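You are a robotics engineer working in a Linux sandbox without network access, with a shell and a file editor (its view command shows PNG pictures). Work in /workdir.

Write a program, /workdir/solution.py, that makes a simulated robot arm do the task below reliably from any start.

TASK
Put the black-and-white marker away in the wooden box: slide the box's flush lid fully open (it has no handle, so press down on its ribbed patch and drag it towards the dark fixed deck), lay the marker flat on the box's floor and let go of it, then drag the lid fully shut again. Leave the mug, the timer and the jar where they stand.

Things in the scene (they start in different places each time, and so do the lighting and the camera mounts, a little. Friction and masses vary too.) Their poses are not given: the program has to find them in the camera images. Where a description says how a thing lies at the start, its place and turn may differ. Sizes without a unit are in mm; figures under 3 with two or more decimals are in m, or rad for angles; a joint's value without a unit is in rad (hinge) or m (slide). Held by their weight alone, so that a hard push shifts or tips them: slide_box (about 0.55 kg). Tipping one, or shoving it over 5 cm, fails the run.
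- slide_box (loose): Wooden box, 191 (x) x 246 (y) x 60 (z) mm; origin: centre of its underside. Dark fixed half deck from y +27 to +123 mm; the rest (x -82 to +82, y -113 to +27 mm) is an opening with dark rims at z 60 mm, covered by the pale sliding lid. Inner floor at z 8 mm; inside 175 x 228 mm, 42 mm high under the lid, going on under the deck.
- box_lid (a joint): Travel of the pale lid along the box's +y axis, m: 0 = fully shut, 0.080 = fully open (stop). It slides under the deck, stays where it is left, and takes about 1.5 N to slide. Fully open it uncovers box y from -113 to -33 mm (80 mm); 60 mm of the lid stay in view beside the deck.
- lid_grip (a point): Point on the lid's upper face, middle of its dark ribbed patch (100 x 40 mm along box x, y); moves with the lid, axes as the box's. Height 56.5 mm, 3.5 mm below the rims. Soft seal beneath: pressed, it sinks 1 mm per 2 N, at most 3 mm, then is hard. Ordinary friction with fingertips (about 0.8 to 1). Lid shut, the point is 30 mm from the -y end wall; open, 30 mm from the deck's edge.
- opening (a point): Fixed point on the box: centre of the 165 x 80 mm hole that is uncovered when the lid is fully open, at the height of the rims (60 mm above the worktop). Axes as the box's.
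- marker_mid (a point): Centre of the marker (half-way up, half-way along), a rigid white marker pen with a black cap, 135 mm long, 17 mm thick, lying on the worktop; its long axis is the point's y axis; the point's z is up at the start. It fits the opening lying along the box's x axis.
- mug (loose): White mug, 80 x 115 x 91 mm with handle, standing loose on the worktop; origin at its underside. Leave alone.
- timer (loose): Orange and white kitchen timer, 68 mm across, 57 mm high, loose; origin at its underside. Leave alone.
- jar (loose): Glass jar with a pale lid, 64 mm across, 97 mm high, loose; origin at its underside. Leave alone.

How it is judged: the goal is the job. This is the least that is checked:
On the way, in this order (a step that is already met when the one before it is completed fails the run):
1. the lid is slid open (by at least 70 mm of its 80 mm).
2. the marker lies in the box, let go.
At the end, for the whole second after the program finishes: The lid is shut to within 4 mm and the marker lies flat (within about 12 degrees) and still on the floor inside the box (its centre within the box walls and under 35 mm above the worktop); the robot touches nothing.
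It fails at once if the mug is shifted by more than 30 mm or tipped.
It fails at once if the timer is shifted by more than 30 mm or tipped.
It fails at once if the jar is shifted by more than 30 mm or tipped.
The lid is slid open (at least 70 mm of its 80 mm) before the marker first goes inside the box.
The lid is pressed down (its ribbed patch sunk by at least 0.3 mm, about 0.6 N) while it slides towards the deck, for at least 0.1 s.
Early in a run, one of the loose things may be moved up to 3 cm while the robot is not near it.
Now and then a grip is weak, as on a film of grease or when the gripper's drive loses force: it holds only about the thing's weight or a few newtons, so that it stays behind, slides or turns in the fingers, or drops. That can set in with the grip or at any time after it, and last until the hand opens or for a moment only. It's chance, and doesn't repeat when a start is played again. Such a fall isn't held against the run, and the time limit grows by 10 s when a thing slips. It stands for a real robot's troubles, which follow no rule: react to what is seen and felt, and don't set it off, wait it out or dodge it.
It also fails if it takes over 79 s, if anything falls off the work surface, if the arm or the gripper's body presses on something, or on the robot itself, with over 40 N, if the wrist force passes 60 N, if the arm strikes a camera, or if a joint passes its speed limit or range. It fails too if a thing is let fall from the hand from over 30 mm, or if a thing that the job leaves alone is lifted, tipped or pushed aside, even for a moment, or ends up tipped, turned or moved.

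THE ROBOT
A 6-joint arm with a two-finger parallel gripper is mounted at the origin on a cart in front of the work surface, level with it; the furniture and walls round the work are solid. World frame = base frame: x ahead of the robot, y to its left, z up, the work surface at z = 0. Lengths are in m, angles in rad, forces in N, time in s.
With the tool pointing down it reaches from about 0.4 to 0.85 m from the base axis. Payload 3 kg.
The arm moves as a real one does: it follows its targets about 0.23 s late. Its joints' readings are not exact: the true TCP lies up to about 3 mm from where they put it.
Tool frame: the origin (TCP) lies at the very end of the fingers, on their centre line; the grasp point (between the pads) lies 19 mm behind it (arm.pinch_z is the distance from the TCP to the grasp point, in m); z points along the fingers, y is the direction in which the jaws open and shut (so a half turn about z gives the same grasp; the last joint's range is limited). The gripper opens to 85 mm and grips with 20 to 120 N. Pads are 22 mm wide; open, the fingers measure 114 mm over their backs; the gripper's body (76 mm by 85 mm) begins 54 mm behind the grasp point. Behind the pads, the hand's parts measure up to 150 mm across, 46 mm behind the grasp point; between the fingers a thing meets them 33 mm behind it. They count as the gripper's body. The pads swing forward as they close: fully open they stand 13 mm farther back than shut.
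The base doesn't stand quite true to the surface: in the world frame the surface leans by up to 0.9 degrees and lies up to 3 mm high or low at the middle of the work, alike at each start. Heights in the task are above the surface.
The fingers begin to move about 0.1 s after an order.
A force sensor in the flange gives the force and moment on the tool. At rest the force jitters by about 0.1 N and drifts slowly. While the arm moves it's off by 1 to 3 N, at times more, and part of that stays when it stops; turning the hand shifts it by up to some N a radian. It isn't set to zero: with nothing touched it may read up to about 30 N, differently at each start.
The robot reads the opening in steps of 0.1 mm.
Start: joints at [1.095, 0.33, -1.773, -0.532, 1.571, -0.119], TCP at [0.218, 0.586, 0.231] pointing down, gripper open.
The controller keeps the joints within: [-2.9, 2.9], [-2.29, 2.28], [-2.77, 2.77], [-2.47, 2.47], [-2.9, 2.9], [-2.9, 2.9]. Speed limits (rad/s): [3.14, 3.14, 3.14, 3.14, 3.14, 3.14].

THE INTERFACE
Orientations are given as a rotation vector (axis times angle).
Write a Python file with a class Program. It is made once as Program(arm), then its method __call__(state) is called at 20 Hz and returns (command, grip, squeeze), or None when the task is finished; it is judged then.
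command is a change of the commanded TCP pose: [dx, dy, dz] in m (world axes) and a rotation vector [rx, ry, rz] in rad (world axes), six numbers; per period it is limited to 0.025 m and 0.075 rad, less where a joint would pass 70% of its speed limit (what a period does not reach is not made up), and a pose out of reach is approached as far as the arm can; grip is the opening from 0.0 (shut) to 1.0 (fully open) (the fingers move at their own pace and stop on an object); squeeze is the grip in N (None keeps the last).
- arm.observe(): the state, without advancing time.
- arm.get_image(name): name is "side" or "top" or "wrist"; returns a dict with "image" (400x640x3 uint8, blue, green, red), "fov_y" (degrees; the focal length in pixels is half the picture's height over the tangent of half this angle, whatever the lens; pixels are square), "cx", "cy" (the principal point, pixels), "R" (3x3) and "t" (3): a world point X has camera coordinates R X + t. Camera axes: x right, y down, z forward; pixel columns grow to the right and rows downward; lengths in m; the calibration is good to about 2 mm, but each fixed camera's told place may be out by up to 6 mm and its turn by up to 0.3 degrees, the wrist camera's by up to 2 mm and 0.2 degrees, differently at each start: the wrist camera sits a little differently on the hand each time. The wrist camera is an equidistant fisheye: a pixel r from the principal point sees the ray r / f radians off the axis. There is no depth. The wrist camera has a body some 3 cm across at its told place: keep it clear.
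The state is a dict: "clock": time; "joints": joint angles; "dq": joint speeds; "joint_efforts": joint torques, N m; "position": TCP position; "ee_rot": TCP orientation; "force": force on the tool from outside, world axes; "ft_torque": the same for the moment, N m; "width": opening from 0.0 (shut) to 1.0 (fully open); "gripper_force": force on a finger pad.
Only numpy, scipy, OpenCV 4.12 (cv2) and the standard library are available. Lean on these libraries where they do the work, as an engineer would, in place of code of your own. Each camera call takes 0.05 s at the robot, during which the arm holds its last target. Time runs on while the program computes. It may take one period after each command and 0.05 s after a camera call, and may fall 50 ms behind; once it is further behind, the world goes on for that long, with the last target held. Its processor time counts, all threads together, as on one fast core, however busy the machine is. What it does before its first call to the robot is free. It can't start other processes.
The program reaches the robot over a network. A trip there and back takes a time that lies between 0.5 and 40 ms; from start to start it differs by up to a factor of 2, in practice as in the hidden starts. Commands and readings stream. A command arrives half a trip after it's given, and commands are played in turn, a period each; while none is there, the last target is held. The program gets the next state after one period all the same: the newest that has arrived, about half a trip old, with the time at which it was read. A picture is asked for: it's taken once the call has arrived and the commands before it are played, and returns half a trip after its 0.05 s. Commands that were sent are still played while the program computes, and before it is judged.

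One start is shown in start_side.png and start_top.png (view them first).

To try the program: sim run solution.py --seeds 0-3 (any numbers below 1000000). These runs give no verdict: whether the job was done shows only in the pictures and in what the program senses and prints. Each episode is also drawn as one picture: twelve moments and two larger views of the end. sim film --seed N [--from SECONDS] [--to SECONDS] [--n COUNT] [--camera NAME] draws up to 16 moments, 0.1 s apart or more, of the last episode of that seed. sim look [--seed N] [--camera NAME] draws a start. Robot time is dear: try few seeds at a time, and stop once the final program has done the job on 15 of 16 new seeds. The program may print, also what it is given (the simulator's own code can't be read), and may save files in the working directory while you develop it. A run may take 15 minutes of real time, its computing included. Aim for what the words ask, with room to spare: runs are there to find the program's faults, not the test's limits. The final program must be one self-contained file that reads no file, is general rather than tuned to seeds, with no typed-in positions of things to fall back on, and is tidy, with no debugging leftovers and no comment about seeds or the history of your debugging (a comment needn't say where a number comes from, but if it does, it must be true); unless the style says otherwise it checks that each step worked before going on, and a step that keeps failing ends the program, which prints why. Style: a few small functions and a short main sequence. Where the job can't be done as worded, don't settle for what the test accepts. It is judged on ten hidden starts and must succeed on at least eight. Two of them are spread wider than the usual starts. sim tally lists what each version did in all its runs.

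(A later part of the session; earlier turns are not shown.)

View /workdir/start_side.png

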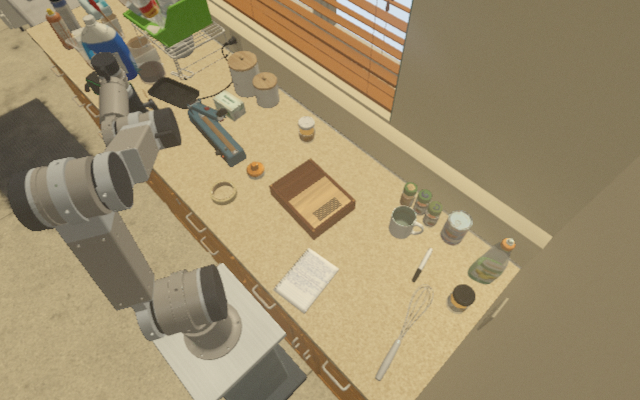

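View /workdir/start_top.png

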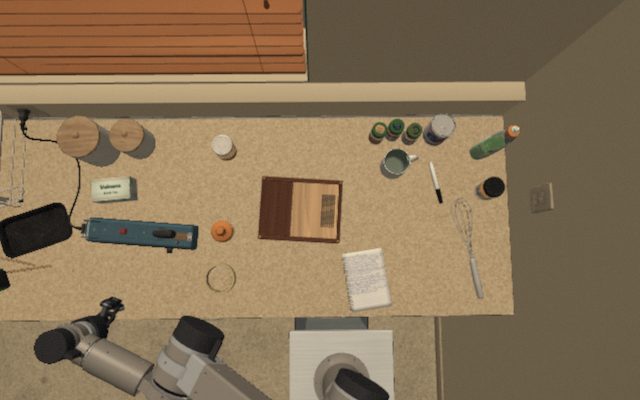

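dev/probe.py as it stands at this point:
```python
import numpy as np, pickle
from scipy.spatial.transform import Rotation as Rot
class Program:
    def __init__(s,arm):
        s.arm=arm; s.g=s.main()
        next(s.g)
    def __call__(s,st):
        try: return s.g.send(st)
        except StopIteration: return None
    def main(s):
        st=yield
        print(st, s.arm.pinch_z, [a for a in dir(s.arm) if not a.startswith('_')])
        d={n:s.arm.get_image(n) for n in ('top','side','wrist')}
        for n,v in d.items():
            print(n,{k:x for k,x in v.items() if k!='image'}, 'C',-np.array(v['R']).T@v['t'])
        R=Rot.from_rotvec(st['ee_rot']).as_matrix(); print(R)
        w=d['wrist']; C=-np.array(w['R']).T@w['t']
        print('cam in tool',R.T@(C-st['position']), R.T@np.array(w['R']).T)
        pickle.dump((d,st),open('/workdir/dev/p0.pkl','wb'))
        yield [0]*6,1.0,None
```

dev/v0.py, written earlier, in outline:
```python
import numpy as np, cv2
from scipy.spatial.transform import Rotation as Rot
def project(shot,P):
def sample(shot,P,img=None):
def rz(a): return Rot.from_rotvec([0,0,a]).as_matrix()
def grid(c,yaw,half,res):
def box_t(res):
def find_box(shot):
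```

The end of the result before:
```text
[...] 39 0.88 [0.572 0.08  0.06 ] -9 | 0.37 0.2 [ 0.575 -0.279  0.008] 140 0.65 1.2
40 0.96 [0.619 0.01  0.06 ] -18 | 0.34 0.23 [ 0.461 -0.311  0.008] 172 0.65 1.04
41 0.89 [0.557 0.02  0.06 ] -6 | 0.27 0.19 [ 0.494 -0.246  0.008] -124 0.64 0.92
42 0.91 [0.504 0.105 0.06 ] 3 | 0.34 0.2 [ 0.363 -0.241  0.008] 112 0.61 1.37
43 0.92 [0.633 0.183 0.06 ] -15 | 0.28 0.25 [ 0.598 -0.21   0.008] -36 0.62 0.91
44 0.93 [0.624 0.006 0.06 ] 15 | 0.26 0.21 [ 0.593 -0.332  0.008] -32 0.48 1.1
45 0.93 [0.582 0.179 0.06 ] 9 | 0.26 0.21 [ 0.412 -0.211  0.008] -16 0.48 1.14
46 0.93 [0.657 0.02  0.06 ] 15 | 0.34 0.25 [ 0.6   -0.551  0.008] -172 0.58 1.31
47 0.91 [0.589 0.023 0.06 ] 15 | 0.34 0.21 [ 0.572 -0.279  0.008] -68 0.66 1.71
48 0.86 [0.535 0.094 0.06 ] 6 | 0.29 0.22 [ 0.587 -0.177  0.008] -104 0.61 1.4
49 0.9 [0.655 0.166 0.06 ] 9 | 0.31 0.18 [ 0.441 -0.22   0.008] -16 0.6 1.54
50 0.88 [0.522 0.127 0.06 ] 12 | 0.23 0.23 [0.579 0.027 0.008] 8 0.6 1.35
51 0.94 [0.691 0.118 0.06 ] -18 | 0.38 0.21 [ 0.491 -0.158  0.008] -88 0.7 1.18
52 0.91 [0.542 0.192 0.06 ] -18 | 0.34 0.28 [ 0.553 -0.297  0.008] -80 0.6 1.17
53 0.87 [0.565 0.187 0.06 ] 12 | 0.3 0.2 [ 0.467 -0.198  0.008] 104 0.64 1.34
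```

```bash
cd /workdir; (cat dev/v0.py | sed '/^if __name__/,$d'; cat <<'E'
import pickle
DOWN=Rot.from_rotvec([np.pi,0,0])
class Program:
    def __init__(s,arm):
        s.arm=arm; s.g=None; s.log=[]; s.shots={}; s.grip=1.0; s.tag=''
    def __call__(s,st):
        s.st=st
        if s.g is None:
            s.p=np.array(st['position']); s.R=Rot.from_rotvec(st['ee_rot']); s.g=s.main()
        s.log.append(dict(st,cmd=s.p.copy(),tag=s.tag))
        try: return next(s.g)
        except StopIteration:
            pickle.dump((s.log,s.shots),open('/workdir/dev/p1.pkl','wb')); return None
    def step(s,p,R):
        c=np.r_[p-s.p,(R*s.R.inv()).as_rotvec()]; s.p=p; s.R=R
        return c,s.grip,20
    def wait(s,t):
        for _ in range(round(t*20)): yield s.step(s.p,s.R)
    def move(s,p,R=None,v=.25):
        R=s.R if R is None else R; p0,R0=s.p,s.R; w=(R*R0.inv()).as_rotvec()
        n=int(20*max(1.5*np.linalg.norm(p-p0)/v,1.5*np.linalg.norm(w)/1.2,.3))
        for i in range(1,n+1):
            u=i/n; u=u*u*(3-2*u); yield s.step(p0+(p-p0)*u,Rot.from_rotvec(w*u)*R0)
    def snap(s,key,names=('wrist','top','side')):
        for n in names:
            d=s.arm.get_image(n); d['fisheye']=n=='wrist'; d['st']=s.arm.observe(); s.shots[key,n]=d
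        return d
    def main(s):
        top=s.snap('start',('side','top'))
        _,c,yaw=find_box(top); m=find_marker(top)
        B=lambda x,y,z: np.r_[c[:2],0]+rz(yaw)@[x,y,z]
        R=Rot.from_rotvec([0,0,yaw])*DOWN
        yield from s.move(B(0,-.07,.25),R); yield from s.wait(.6); s.snap('high')
        yield from s.move(B(0,-.083,.14)); yield from s.wait(.6); s.snap('mid')
        for g in (.5,.3,.2,0):
            s.grip=g; yield from s.wait(.8); s.snap('g%g'%g,('wrist',))
        yield from s.move(B(0,-.083,.07)); yield from s.wait(.6); s.snap('low')
        s.tag='down'; f0=s.st['force'][2]
        while s.st['force'][2]-f0<2.5 and s.p[2]>.045: yield s.step(s.p-[0,0,.0003],s.R)
        s.tag='hold'; yield from s.wait(.8); s.snap('touch',('wrist',))
        s.tag='drag'; yield from s.move(s.p+rz(yaw)@[0,.083,0],v=.05); s.tag='hold2'; yield from s.wait(.6)
        s.tag='up'; yield from s.move(s.p+[0,0,.02]); yield from s.wait(.5); s.tag=''
        yield from s.move(B(0,-.073,.14)); yield from s.wait(.6); s.snap('open')
        yield from s.move(B(0,-.073,.085)); yield from s.wait(.6); s.snap('open_low')
        yield from s.move(B(0,-.073,.14)); s.grip=.5
        yield from s.move(m[1]+[0,0,.13]); yield from s.wait(.6); s.snap('marker')
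E
) > dev/probe.py; sim run dev/probe.py --seeds 4
cat > dev/show.py <<'E'
import pickle,sys,cv2,numpy as np
log,sh=pickle.load(open(sys.argv[1],'rb'))
ims=[]
for k,v in sh.items():
    if k[1]=='wrist':
        i=v['image'].copy(); cv2.putText(i,str(k[0]),(5,20),0,.6,(0,0,255),2); ims.append(i)
while len(ims)%3: ims.append(0*ims[0])
cv2.imwrite('m.png',np.vstack([np.hstack(ims[i:i+3]) for i in range(0,len(ims),3)]))
E
python3 dev/show.py dev/p1.pkl
python3 -c "
import pickle,numpy as np
np.set_printoptions(precision=2,suppress=True,linewidth=200)
log,sh=pickle.load(open('dev/p1.pkl','rb'))
f0=[l for l in log if l['tag']=='down'][0]['force']
for i,l in enumerate(log):
    if l['tag'] and i%2==0 or i%12==0: print(round(l['clock'],2),l['tag'],l['cmd']*1e3,(l['position']-l['cmd'])*1e3,l['force']-f0,round(l['width'],3))
"
```

View /workdir/m.png

```text
seed 4: ran (25.07 s, 0.67 s of it while the program computed)
  peaks (forces smoothed over 0.04 s; joint_speed as a share of its limit): {'wrist_N': 13.89, 'joint_speed': 0.24}
seed 4 drawn, picture: /workdir/pics/film_2_4.png
1 run
0.0  [218.24 585.4  230.73] [0. 0. 0.] [-1.76 -3.81 -0.13] 1.0
1.38  [235.95 552.48 231.7 ] [-10.73  19.05  -0.07] [-0.73 -2.36 -0.01] 1.0
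1.98  [281.98 466.89 234.25] [-19.09  36.76  -0.31] [-0.87 -2.31 -0.17] 1.0
2.58  [345.73 348.38 237.76] [-24.43  47.71  -0.36] [-1.85 -1.76 -0.07] 1.0
3.17  [416.56 216.7  241.67] [-24.37  52.01   1.52] [-1.26 -1.37  0.64] 1.0
3.77  [483.84  91.6  245.39] [-25.66  46.75   0.94] [-1.56 -0.35  0.61] 1.0
4.38  [536.96  -7.16 248.32] [-19.66  34.87   1.81] [-1.68 -0.18 -0.37] 1.0
4.97  [565.3  -59.83 249.88] [-7.71 14.95  0.25] [-1.06  0.27 -0.52] 1.0
5.58  [567.39 -63.73 250.  ] [-0.04  0.53  0.57] [-0.67  0.45 -0.35] 1.0
6.35  [565.14 -72.15 176.3 ] [ 3.72  5.35 51.8 ] [-1.81 -0.84  0.87] 1.0
6.95  [564.03 -76.29 140.  ] [1.27 0.18 3.48] [-0.5   0.08  0.68] 1.0
7.72  [564.03 -76.29 140.  ] [0.09 0.26 0.59] [-0.24  0.11 -0.04] 0.619
8.38  [564.03 -76.29 140.  ] [0.08 0.26 0.58] [ 0.62  0.16 -0.51] 0.444
8.98  [564.03 -76.29 140.  ] [0.08 0.27 0.58] [-0.01  0.12 -0.4 ] 0.3
9.64  [564.03 -76.29 140.  ] [0.07 0.26 0.57] [0.12 0.02 0.09] 0.2
10.31  [564.03 -76.29 140.  ] [0.08 0.27 0.57] [ 0.36  0.02 -0.02] 0.0
10.97  [564.03 -76.29 117.85] [ 0.32  0.2  22.18] [0.2  0.13 1.22] 0.0
11.57  [564.03 -76.29  70.  ] [0.12 0.24 2.98] [-0.79 -0.05 -0.26] 0.0
12.04 down [564.03 -76.29  69.7 ] [0.11 0.25 0.96] [0. 0. 0.] 0.0
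12.14 down [564.03 -76.29  69.1 ] [0.1  0.27 1.45] [0.05 0.01 0.23] 0.0
12.24 down [564.03 -76.29  68.5 ] [0.09 0.26 1.73] [-0.    0.79  0.07] 0.0
12.34 down [564.03 -76.29  67.9 ] [0.08 0.26 1.86] [-0.09  0.51  0.89] 0.0
12.44 down [564.03 -76.29  67.3 ] [0.08 0.26 1.91] [-0.61  0.49  0.41] 0.0
12.54 down [564.03 -76.29  66.7 ] [0.08 0.26 1.92] [-0.3   0.09  0.19] 0.0
12.64 down [564.03 -76.29  66.1 ] [0.07 0.26 1.93] [-0.8   0.57  0.65] 0.0
12.74 down [564.03 -76.29  65.5 ] [0.07 0.27 1.93] [-0.81  0.    0.47] 0.0
12.84 down [564.03 -76.29  64.9 ] [0.08 0.27 1.93] [-0.5  -0.27  0.51] 0.0
12.94 down [564.03 -76.29  64.3 ] [0.07 0.27 1.93] [-1.23 -0.28  0.57] 0.0
13.04 down [564.03 -76.29  63.7 ] [0.07 0.26 1.93] [-0.72 -0.13  0.46] 0.0
13.14 down [564.03 -76.29  63.1 ] [0.08 0.26 1.94] [-0.84  0.53  0.85] 0.0
13.24 down [564.03 -76.29  62.5 ] [0.08 0.26 1.95] [-0.88  0.39  0.96] 0.0
13.34 down [564.03 -76.29  61.9 ] [0.08 0.27 1.93] [-0.77  0.55  1.12] 0.0
13.44 down [564.03 -76.29  61.3 ] [0.07 0.27 1.93] [-0.51  0.56  0.74] 0.0
13.54 down [564.03 -76.29  60.7 ] [0.07 0.26 1.93] [-0.72  0.12 -0.02] 0.0
13.64 down [564.03 -76.29  60.1 ] [0.07 0.27 1.93] [-0.64  0.97  0.62] 0.0
13.74 down [564.03 -76.29  59.5 ] [0.08 0.26 1.94] [-0.28  0.26  0.33] 0.0
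13.84 down [564.03 -76.29  58.9 ] [0.07 0.26 1.93] [-0.01  0.08  0.3 ] 0.0
13.94 down [564.03 -76.29  58.3 ] [0.07 0.27 1.94] [-0.22 -0.06  0.37] 0.0
14.04 down [564.03 -76.29  57.7 ] [0.08 0.26 1.94] [-0.15  0.45  0.96] 0.0
14.14 down [564.03 -76.29  57.1 ] [0.08 0.26 1.93] [-0.39 -0.01  0.76] 0.0
14.24 down [564.03 -76.29  56.5 ] [0.07 0.26 1.93] [-0.49  0.26  0.07] 0.0
14.34 down [564.03 -76.29  55.9 ] [0.07 0.26 1.93] [-0.81  0.08  0.05] 0.0
14.44 down [564.03 -76.29  55.3 ] [0.01 0.03 1.94] [-0.03 -0.03  0.34] 0.0
14.54 down [564.03 -76.29  54.7 ] [0.02 0.03 1.94] [-0.8   0.25  0.55] 0.0
14.64 down [564.03 -76.29  54.1 ] [0.03 0.02 1.97] [-0.92  0.25  1.35] 0.0
14.74 down [564.03 -76.29  53.5 ] [ 0.07 -0.    2.02] [-1.79 -0.7   2.04] 0.0
14.84 hold [564.03 -76.29  53.2 ] [ 0.08 -0.02  1.75] [-2.15 -0.72  3.65] 0.0
14.94 hold [564.03 -76.29  53.2 ] [ 0.11 -0.05  1.25] [-2.43 -1.34  3.87] 0.0
15.04 hold [564.03 -76.29  53.2 ] [ 0.1  -0.06  0.94] [-2.4  -1.56  4.63] 0.0
15.14 hold [564.03 -76.29  53.2 ] [ 0.1  -0.06  0.8 ] [-2.16 -1.53  4.65] 0.0
15.24 hold [564.03 -76.29  53.2 ] [ 0.1  -0.07  0.73] [-2.3  -1.57  4.67] 0.0
15.34 hold [564.03 -76.29  53.2 ] [ 0.09 -0.07  0.69] [-1.96 -1.64  5.14] 0.0
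15.44 hold [564.03 -76.29  53.2 ] [ 0.07 -0.07  0.66] [-1.98 -1.32  5.17] 0.0
15.54 hold [564.03 -76.29  53.2 ] [ 0.06 -0.07  0.63] [-1.8  -1.66  5.22] 0.0
15.7 drag [564.06 -76.19  53.2 ] [ 0.03 -0.16  0.63] [-1.76 -1.35  5.03] 0.0
15.8 drag [564.26 -75.42  53.2 ] [-0.18 -0.93  0.63] [-1.59 -1.35  5.2 ] 0.0
15.9 drag [564.65 -73.96  53.2 ] [-0.58 -2.4   0.59] [-1.45 -1.62  5.4 ] 0.0
16.0 drag [565.22 -71.85  53.2 ] [-1.17 -4.49  0.53] [-1.3  -1.57  5.2 ] 0.0
16.1 drag [565.94 -69.17  53.2 ] [-1.93 -7.18  0.41] [-0.95 -1.72  5.56] 0.0
16.2 drag [566.79 -65.98  53.2 ] [ -2.81 -10.18   0.26] [-0.44 -2.16  5.26] 0.0
16.3 drag [567.76 -62.35  53.2 ] [ -3.54 -11.7    0.11] [ 3.82 -4.15  5.44] 0.0
16.4 drag [568.84 -58.35  53.2 ] [ -4.3  -12.73  -0.12] [ 5.66 -3.43  7.49] 0.0
16.5 drag [569.99 -54.04  53.2 ] [ -5.09 -13.54  -0.34] [ 8.66 -4.01  9.45] 0.0
16.6 drag [571.21 -49.48  53.2 ] [ -5.31 -14.28  -0.26] [ 5.75 -4.22  7.61] 0.0
16.7 drag [572.48 -44.74  53.2 ] [ -5.38 -14.86  -0.21] [ 3.97 -3.51  6.49] 0.0
16.8 drag [573.78 -39.88  53.2 ] [ -5.37 -15.29  -0.09] [ 1.48 -2.74  5.98] 0.0
16.9 drag [575.1  -34.98  53.2 ] [ -5.35 -15.56  -0.01] [-1.01 -2.33  6.01] 0.0
17.0 drag [576.41 -30.09  53.2 ] [ -5.43 -15.69  -0.13] [-0.71 -2.1   5.97] 0.0
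17.1 drag [577.7  -25.28  53.2 ] [ -5.44 -15.66  -0.18] [-0.75 -2.43  5.68] 0.0
17.2 drag [578.94 -20.63  53.2 ] [ -5.4  -15.48  -0.23] [-0.47 -2.21  6.16] 0.0
17.3 drag [580.14 -16.18  53.2 ] [ -5.32 -15.15  -0.28] [-1.88 -1.32  5.98] 0.0
17.4 drag [581.25 -12.01  53.2 ] [ -5.19 -14.67  -0.33] [-0.9  -2.26  5.79] 0.0
17.5 drag [582.28  -8.19  53.2 ] [ -5.02 -14.04  -0.37] [-1.49 -1.16  6.07] 0.0
17.6 drag [583.19  -4.77  53.2 ] [ -4.83 -13.25  -0.42] [-2.23 -1.65  6.25] 0.0
17.7 drag [583.98  -1.83  53.2 ] [ -4.58 -12.31  -0.46] [-2.3  -0.96  5.82] 0.0
17.8 drag [584.62   0.57  53.2 ] [ -4.29 -11.22  -0.49] [-2.96 -1.34  6.5 ] 0.0
17.9 drag [585.11   2.37  53.2 ] [-3.96 -9.98 -0.51] [-3.13 -0.78  5.55] 0.0
18.0 drag [585.41   3.49  53.2 ] [-3.59 -8.59 -0.53] [-3.47 -1.19  5.45] 0.0
18.1 drag [585.51   3.88  53.2 ] [-3.19 -7.03 -0.57] [-3.1  -1.77  5.99] 0.0
18.2 hold2 [585.51   3.88  53.2 ] [-2.86 -6.12 -0.55] [-5.25 -7.84  7.56] 0.0
18.3 hold2 [585.51   3.88  53.2 ] [-2.61 -5.66 -0.5 ] [-3.94 -6.31  5.68] 0.0
18.4 hold2 [585.51   3.88  53.2 ] [-2.5  -5.4  -0.49] [-3.24 -6.96  6.2 ] 0.0
18.5 hold2 [585.51   3.88  53.2 ] [-2.47 -5.36 -0.49] [-4.04 -8.05  6.57] 0.0
18.6 hold2 [585.51   3.88  53.2 ] [-2.44 -5.25 -0.49] [-3.37 -7.49  6.  ] 0.0
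18.7 hold2 [585.51   3.88  53.2 ] [-2.43 -5.25 -0.49] [-3.8  -7.64  6.11] 0.0
18.8 up [585.51   3.88  58.39] [-2.42 -5.25 -5.66] [-3.44 -7.65  6.16] 0.0
18.9 up [585.51   3.88  68.01] [ -2.71  -5.25 -15.71] [  0.08 -10.42  13.43] 0.0
19.0 up [585.51   3.88  73.2 ] [ -3.73  -4.97 -18.93] [ 1.79 -0.59  2.44] -0.0
19.1 up [585.51   3.88  73.2 ] [ -4.11  -3.57 -13.26] [-0.42 -0.38 -0.73] 0.0
19.2 up [585.51   3.88  73.2 ] [-2.3  -2.18 -6.69] [-0.91 -0.64 -0.35] 0.0
19.3 up [585.51   3.88  73.2 ] [-1.32 -1.14 -3.11] [-0.17 -0.4  -0.68] 0.0
19.4 up [585.51   3.88  73.2 ] [-0.78 -0.51 -1.32] [-1.06 -0.15  0.13] 0.0
19.5 up [585.51   3.88  73.2 ] [-0.44 -0.17 -0.41] [-0.74  0.06  0.02] 0.0
19.6  [583.86  -2.26  79.02] [ 1.37  6.1  -5.74] [-0.87  0.29 -0.45] 0.0
20.2  [566.62 -66.63 140.  ] [ 6.99 11.87 -4.51] [-0.54 -0.76  0.93] 0.0
20.98  [566.62 -66.63 112.5 ] [-0.28  0.45 27.67] [-1.04  0.03  0.01] 0.0
21.57  [566.62 -66.63  85.  ] [0.13 0.34 2.75] [-1.45  0.12  0.87] 0.0
22.34  [558.96 -77.07 139.86] [  4.49  11.41 -20.1 ] [0.18 0.08 0.3 ] 0.055
22.94  [ 484.54 -178.54  138.52] [23.36 31.52 -0.67] [-0.2  -1.02 -0.41] 0.501
23.54  [ 483.6  -179.81  138.5 ] [0.21 0.55 0.41] [-0.41  0.15 -0.39] 0.501
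```

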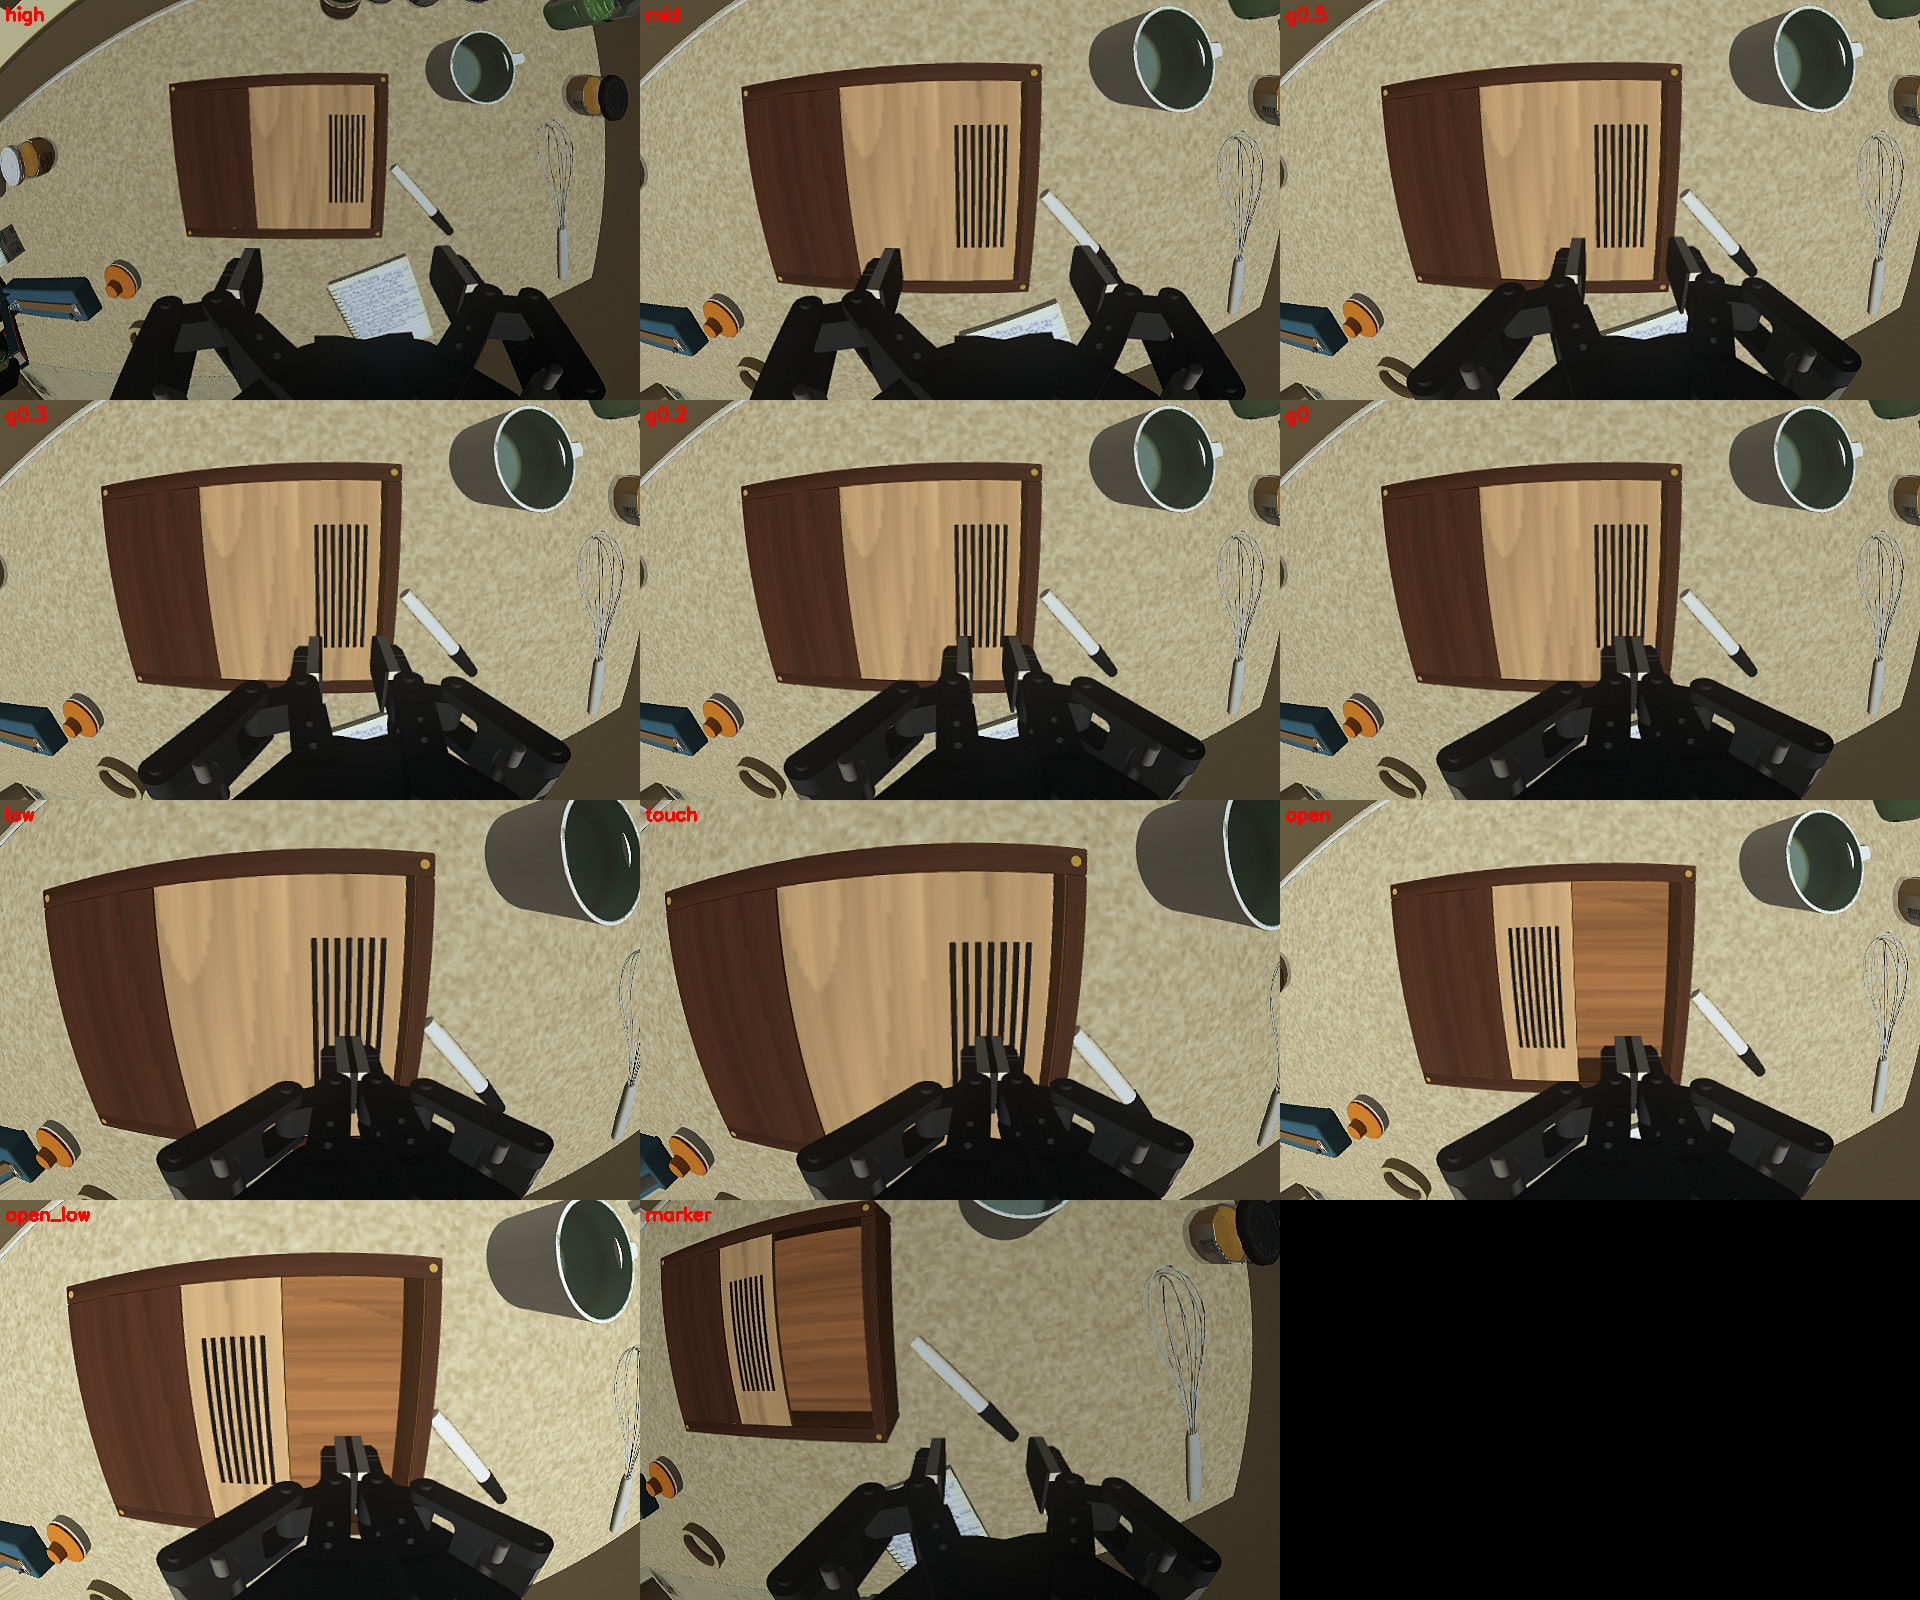

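```bash
cd /workdir; python3 -c "
import pickle,numpy as np
from scipy.spatial.transform import Rotation as Rot
np.set_printoptions(precision=2,suppress=True,linewidth=220)
log,sh=pickle.load(open('dev/p1.pkl','rb'))
l0=[l for l in log if l['tag']=='down'][0]
for i,l in enumerate(log):
    if 15.5<l['clock']<17.2 or 18<l['clock']<19.2: print(round(l['clock'],2),l['position']*1e3,l['dq']*100,l['joint_efforts'][:4],l['force']-l0['force'],(Rot.from_rotvec(l['ee_rot'])*Rot.from_rotvec(l0['ee_rot']).inv()).as_rotvec()*1e3)
"
cat > dev/a1.py <<'E'
import sys; sys.path.insert(0,'dev')
from v0 import *
import pickle
log,sh=pickle.load(open('dev/p1.pkl','rb'))
_,c,yaw=find_box(sh['start','top']); print(c,yaw)
out=[]
for k in('mid','open'):
    g=grid(np.r_[c[:2],.059],yaw,(.12,.15),.0004)[::-1,::-1]
    im=sample(sh[k,'wrist'],g); out.append(im)
o2=[]
for k in ('g0.2','g0'):
    s=sh[k,'wrist']; st=s['st']; R=Rot.from_rotvec(st['ee_rot']).as_matrix()
    Z,Y=np.meshgrid(np.arange(10,-110,-.2)*1e-3,np.arange(-75,75.01,.2)*1e-3,indexing='ij')
    P=np.stack([0*Y+.0125,Y,Z],-1)@R.T+st['position']
    im=sample(s,P); im=(255*(im/255.)**.5).astype(np.uint8)
    for y in range(-70,71,10): cv2.line(im,(375+y*5,0),(375+y*5,600),(0,0,255) if y%40==0 else (255,100,0),1)
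    for z in range(0,110,10): cv2.line(im,(0,50+z*5),(750,50+z*5),(0,0,255) if z%50==0 else (255,100,0),1)
    o2.append(im)
cv2.imwrite('m.png',np.vstack([np.hstack(out),np.hstack(o2)]))
E
python3 dev/a1.py
```

View /workdir/m.png

```text
15.54 [564.09 -76.36  53.83] [ 0.01  0.16 -0.    0.04  0.1  -0.11] [-14.43  -8.54  -3.03 -12.4 ] [-1.8  -1.66  5.22] [-1.14  0.24 -0.1 ]
15.59 [564.09 -76.36  53.84] [-0.08  0.07  0.06  0.34  0.09  0.14] [-14.37  -8.54  -3.07 -12.39] [-1.79 -1.48  4.98] [-1.15  0.22 -0.11]
15.7 [564.09 -76.35  53.83] [ 0.04  0.07 -0.12  0.05  0.11  0.13] [-14.19  -8.49  -3.1  -12.31] [-1.76 -1.35  5.03] [-1.13  0.25 -0.12]
15.75 [564.08 -76.36  53.82] [ 0.05 -0.04 -0.07 -0.03 -0.02 -0.13] [-14.02  -8.46  -3.13 -12.27] [-1.76 -1.09  5.49] [-1.12  0.25 -0.11]
15.8 [564.09 -76.35  53.83] [ 0.18  0.09  0.07 -0.03  0.   -0.04] [-13.36  -8.44  -3.09 -12.21] [-1.59 -1.35  5.2 ] [-1.13  0.24 -0.11]
15.85 [564.08 -76.35  53.81] [ 0.01  0.13  0.1  -0.07 -0.06 -0.16] [-11.89  -8.42  -2.86 -12.1 ] [-1.5  -1.49  5.44] [-1.12  0.28 -0.11]
15.9 [564.07 -76.35  53.79] [ 0.01  0.21  0.09  0.08 -0.16  0.08] [ -9.44  -8.38  -2.45 -11.96] [-1.45 -1.62  5.4 ] [-1.12  0.3  -0.11]
15.95 [564.07 -76.35  53.77] [-0.2   0.17  0.08 -0.03  0.29 -0.05] [ -5.73  -8.3   -1.69 -11.68] [-1.4  -1.69  5.13] [-1.11  0.33 -0.12]
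16.0 [564.05 -76.34  53.73] [0.   0.22 0.21 0.02 0.17 0.12] [ -0.64  -8.23  -0.61 -11.35] [-1.3  -1.57  5.2 ] [-1.07  0.4  -0.11]
16.05 [564.03 -76.35  53.68] [-0.12  0.04 -0.1   0.21 -0.14  0.04] [  6.06  -8.14   0.88 -10.88] [-1.09 -1.54  5.32] [-1.06  0.49 -0.14]
16.1 [564.   -76.34  53.61] [-0.1   0.05  0.01 -0.06 -0.12  0.1 ] [ 11.94  -7.99   2.22 -10.51] [-0.95 -1.72  5.56] [-1.04  0.6  -0.12]
16.15 [563.98 -76.34  53.54] [ 0.09  0.3   0.06 -0.26 -0.18  0.23] [ 18.76  -7.83   3.85 -10.05] [-0.78 -1.69  6.13] [-1.    0.71 -0.14]
16.2 [563.98 -76.17  53.46] [ 2.69  0.3  -0.45 -0.08  0.13  5.33] [18.82 -7.73  5.71 -9.48] [-0.44 -2.16  5.26] [-0.97  0.84 -2.01]
16.25 [564.09 -75.24  53.39] [ 3.81  0.28  0.24 -0.14  0.15  3.96] [17.76 -7.23  7.85 -8.87] [ 0.76 -3.26  5.22] [-0.95  0.92 -2.59]
16.3 [564.22 -74.05  53.31] [ 4.51  0.31  0.09 -0.15 -0.16  5.33] [17.86 -6.65 10.22 -8.19] [ 3.82 -4.15  5.44] [-0.91  1.05 -2.79]
16.35 [564.38 -72.65  53.21] [5.14 0.42 0.02 0.14 0.6  5.35] [17.89 -6.35 12.87 -7.39] [ 4.46 -3.87  6.17] [-0.89  1.21 -2.95]
16.4 [564.53 -71.08  53.08] [ 5.62  0.49 -0.07 -0.27 -0.24  5.91] [17.93 -6.13 15.8  -6.52] [ 5.66 -3.43  7.49] [-0.83  1.4  -3.05]
16.45 [564.71 -69.38  52.97] [ 6.41  0.32  0.12 -0.    0.34  6.46] [18.05 -5.   18.92 -5.59] [ 7.31 -3.46  8.26] [-0.79  1.57 -3.09]
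16.5 [564.91 -67.57  52.86] [ 6.56  0.26  0.24 -0.16  0.26  6.6 ] [18.23 -3.92 22.34 -4.6 ] [ 8.66 -4.01  9.45] [-0.76  1.72 -3.17]
16.55 [565.29 -65.69  52.86] [ 7.06  0.74  2.54  0.31 -0.03  7.06] [18.13 -4.25 20.9  -3.53] [ 6.75 -4.18  8.86] [-0.79  1.57 -3.19]
16.6 [565.91 -63.75  52.94] [ 7.55  1.03  1.75 -0.09 -0.16  7.2 ] [17.98 -5.37 22.55 -2.37] [ 5.75 -4.22  7.61] [-0.9   1.1  -3.18]
16.65 [566.5  -61.71  52.97] [ 7.72  1.15  2.07  0.2  -0.15  7.72] [17.92 -5.86 23.26 -1.15] [ 4.74 -3.36  6.74] [-1.    0.7  -3.16]
16.7 [567.1  -59.59  52.99] [ 7.84  1.29  2.08  0.11 -0.1   7.6 ] [17.87 -6.44 24.12  0.15] [ 3.97 -3.51  6.49] [-1.08  0.32 -3.12]
16.75 [567.74 -57.41  53.04] [7.94 1.08 2.19 0.05 0.29 8.13] [17.75 -6.99 24.91  1.51] [ 2.07 -3.13  5.67] [-1.18 -0.13 -3.11]
16.8 [568.42 -55.17  53.11] [ 8.42  1.19  2.36 -0.24  0.03  8.23] [17.69 -7.29 25.69  2.93] [ 1.48 -2.74  5.98] [-1.3  -0.67 -3.09]
16.85 [569.11 -52.89  53.19] [ 8.67  1.14  2.53 -0.06 -0.04  8.59] [17.53 -7.69 26.51  4.41] [-0.51 -2.25  5.64] [-1.42 -1.24 -3.07]
16.9 [569.75 -50.53  53.19] [8.71 1.18 3.14 3.35 0.21 8.65] [17.42 -7.58 26.75  3.82] [-1.01 -2.33  6.01] [-1.44 -1.41 -3.04]
16.95 [570.32 -48.15  53.08] [8.71 1.14 3.06 2.21 0.14 8.54] [17.59 -7.64 26.22  3.53] [-0.05 -2.23  6.24] [-1.33 -0.98 -3.02]
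17.0 [570.98 -45.77  53.07] [ 8.72  1.26  3.2   2.02 -0.05  8.85] [17.5  -7.7  26.56  3.55] [-0.71 -2.1   5.97] [-1.34 -0.96 -3.03]
17.05 [571.61 -43.36  53.04] [ 8.93  1.31  3.29  1.86 -0.04  8.96] [17.49 -7.77 26.7   3.5 ] [-0.13 -1.45  5.95] [-1.3  -0.88 -3.01]
17.1 [572.26 -40.94  53.02] [8.83 1.33 3.5  2.08 0.05 8.86] [17.46 -7.85 26.84  3.47] [-0.75 -2.43  5.68] [-1.27 -0.83 -3.02]
17.15 [572.91 -38.51  53.  ] [8.81 1.47 3.45 2.1  0.07 8.65] [17.38 -7.92 26.97  3.43] [-1.08 -2.33  5.78] [-1.25 -0.78 -2.98]
18.05 [582.09  -4.04  52.64] [ 3.6   0.65  1.79  1.32 -0.04  3.36] [16.35 -9.1  28.54  2.82] [-3.69 -1.95  6.76] [-0.99  0.08 -2.78]
18.1 [582.33  -3.15  52.63] [ 2.94  0.71  1.45  1.28 -0.16  2.72] [16.3  -9.15 28.58  2.83] [-3.1  -1.77  5.99] [-0.97  0.1  -2.78]
18.15 [582.53  -2.48  52.65] [ 1.32  0.21  1.25  0.48 -0.47  2.4 ] [17.31 -8.92 28.6   2.83] [-4.07 -4.69  7.27] [-1.13  0.09 -2.82]
18.2 [582.66  -2.24  52.65] [ 0.85  0.47  0.79  0.54 -0.53  1.73] [19.72 -8.72 28.69  2.83] [-5.25 -7.84  7.56] [-1.25  0.12 -3.33]
18.25 [582.79  -1.99  52.67] [ 0.82  0.29  0.85  0.45 -0.27  1.14] [19.44 -8.89 28.45  2.9 ] [-4.61 -7.05  6.84] [-1.23  0.06 -3.59]
18.3 [582.9   -1.78  52.7 ] [ 0.73  0.26  0.49  0.22 -0.68  0.76] [19.96 -8.89 28.4   2.93] [-3.94 -6.31  5.68] [-1.2  -0.03 -3.72]
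18.35 [582.96  -1.62  52.69] [ 0.56  0.23  0.24  0.18 -0.15  0.4 ] [19.24 -8.98 28.32  2.93] [-3.18 -7.25  6.01] [-1.23 -0.03 -3.75]
18.4 [583.01  -1.52  52.71] [ 0.39 -0.13  0.21  0.19  0.02  0.63] [19.22 -9.03 28.27  2.95] [-3.24 -6.96  6.2 ] [-1.22 -0.08 -3.8 ]
18.45 [583.03  -1.48  52.7 ] [0.07 0.1  0.1  0.2  0.06 0.33] [20.1  -8.88 28.38  2.95] [-4.03 -7.66  6.47] [-1.26 -0.07 -3.86]
18.5 [583.04  -1.47  52.71] [ 0.06 -0.1  -0.08  0.22  0.04  0.61] [20.26 -8.86 28.4   2.94] [-4.04 -8.05  6.57] [-1.26 -0.07 -3.94]
18.55 [583.07  -1.38  52.71] [ 0.11  0.04 -0.13 -0.1  -0.13 -0.16] [19.58 -8.97 28.25  2.99] [-3.09 -7.37  6.08] [-1.22 -0.09 -3.85]
18.6 [583.07  -1.37  52.71] [ 0.08 -0.1   0.04 -0.13 -0.3   0.06] [19.9  -8.97 28.3   2.98] [-3.37 -7.49  6.  ] [-1.24 -0.09 -3.88]
18.65 [583.08  -1.38  52.72] [ 0.11 -0.11  0.05  0.15 -0.13  0.11] [19.9  -8.95 28.34  3.  ] [-3.46 -7.87  6.33] [-1.25 -0.12 -3.91]
18.7 [583.08  -1.36  52.71] [-0.07  0.11  0.08  0.02  0.08 -0.23] [19.93 -8.97 28.34  2.99] [-3.8  -7.64  6.11] [-1.25 -0.1  -3.91]
18.75 [583.08  -1.37  52.71] [-0.1  -0.09  0.08  0.02 -0.1   0.12] [19.95 -8.93 28.35  3.  ] [-3.67 -7.83  6.27] [-1.25 -0.11 -3.94]
18.8 [583.09  -1.37  52.72] [ 0.12 -0.08 -0.05 -0.    0.07 -0.  ] [ 19.94 -13.48  28.36   3.68] [-3.44 -7.65  6.16] [-1.25 -0.13 -3.94]
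18.85 [582.99  -1.36  52.61] [-0.03  0.09  1.    4.09  0.06  0.04] [ 19.94 -31.89  27.51   4.24] [-2.6  -8.29  7.41] [-1.2   0.4  -3.95]
18.9 [582.8   -1.37  52.31] [-0.14 -0.61  2.17  7.21 -0.03  0.06] [ 19.95 -67.    23.81   5.98] [  0.08 -10.42  13.43] [-1.03  2.22 -3.97]
18.95 [582.47  -1.24  52.78] [ 0.37 -9.41  0.67 15.41  0.78 -0.04] [ 19.98 -71.95  24.75   5.7 ] [ 4.   -5.09  5.17] [-0.5   4.44 -3.9 ]
19.0 [581.78  -1.08  54.27] [ -0.03 -14.96  -0.14  20.18   0.25  -0.  ] [ 19.97 -73.04  27.06   3.91] [ 1.79 -0.59  2.44] [ 0.02  7.26 -3.86]
19.05 [581.07  -0.5   56.55] [  2.69 -18.11   0.16  24.13   0.02   3.11] [ 16.49 -74.38  33.4    2.48] [-0.86 -0.3  -0.84] [ 0.35 10.04 -3.2 ]
19.1 [581.4    0.31  59.94] [  2.96 -17.82   3.97  18.85  -0.06   2.2 ] [ 15.98 -71.09  30.55   1.79] [-0.42 -0.38 -0.73] [ 0.35 10.11 -3.53]
19.15 [582.4    1.03  63.6 ] [  2.86 -14.48   3.93  13.94  -0.29   0.99] [ 15.76 -68.72  29.81   2.17] [-0.05  0.21  0.04] [ 0.05  7.81 -2.58]
[0.58551111 0.00388229 0.06      ] -0.2617993877991494
```

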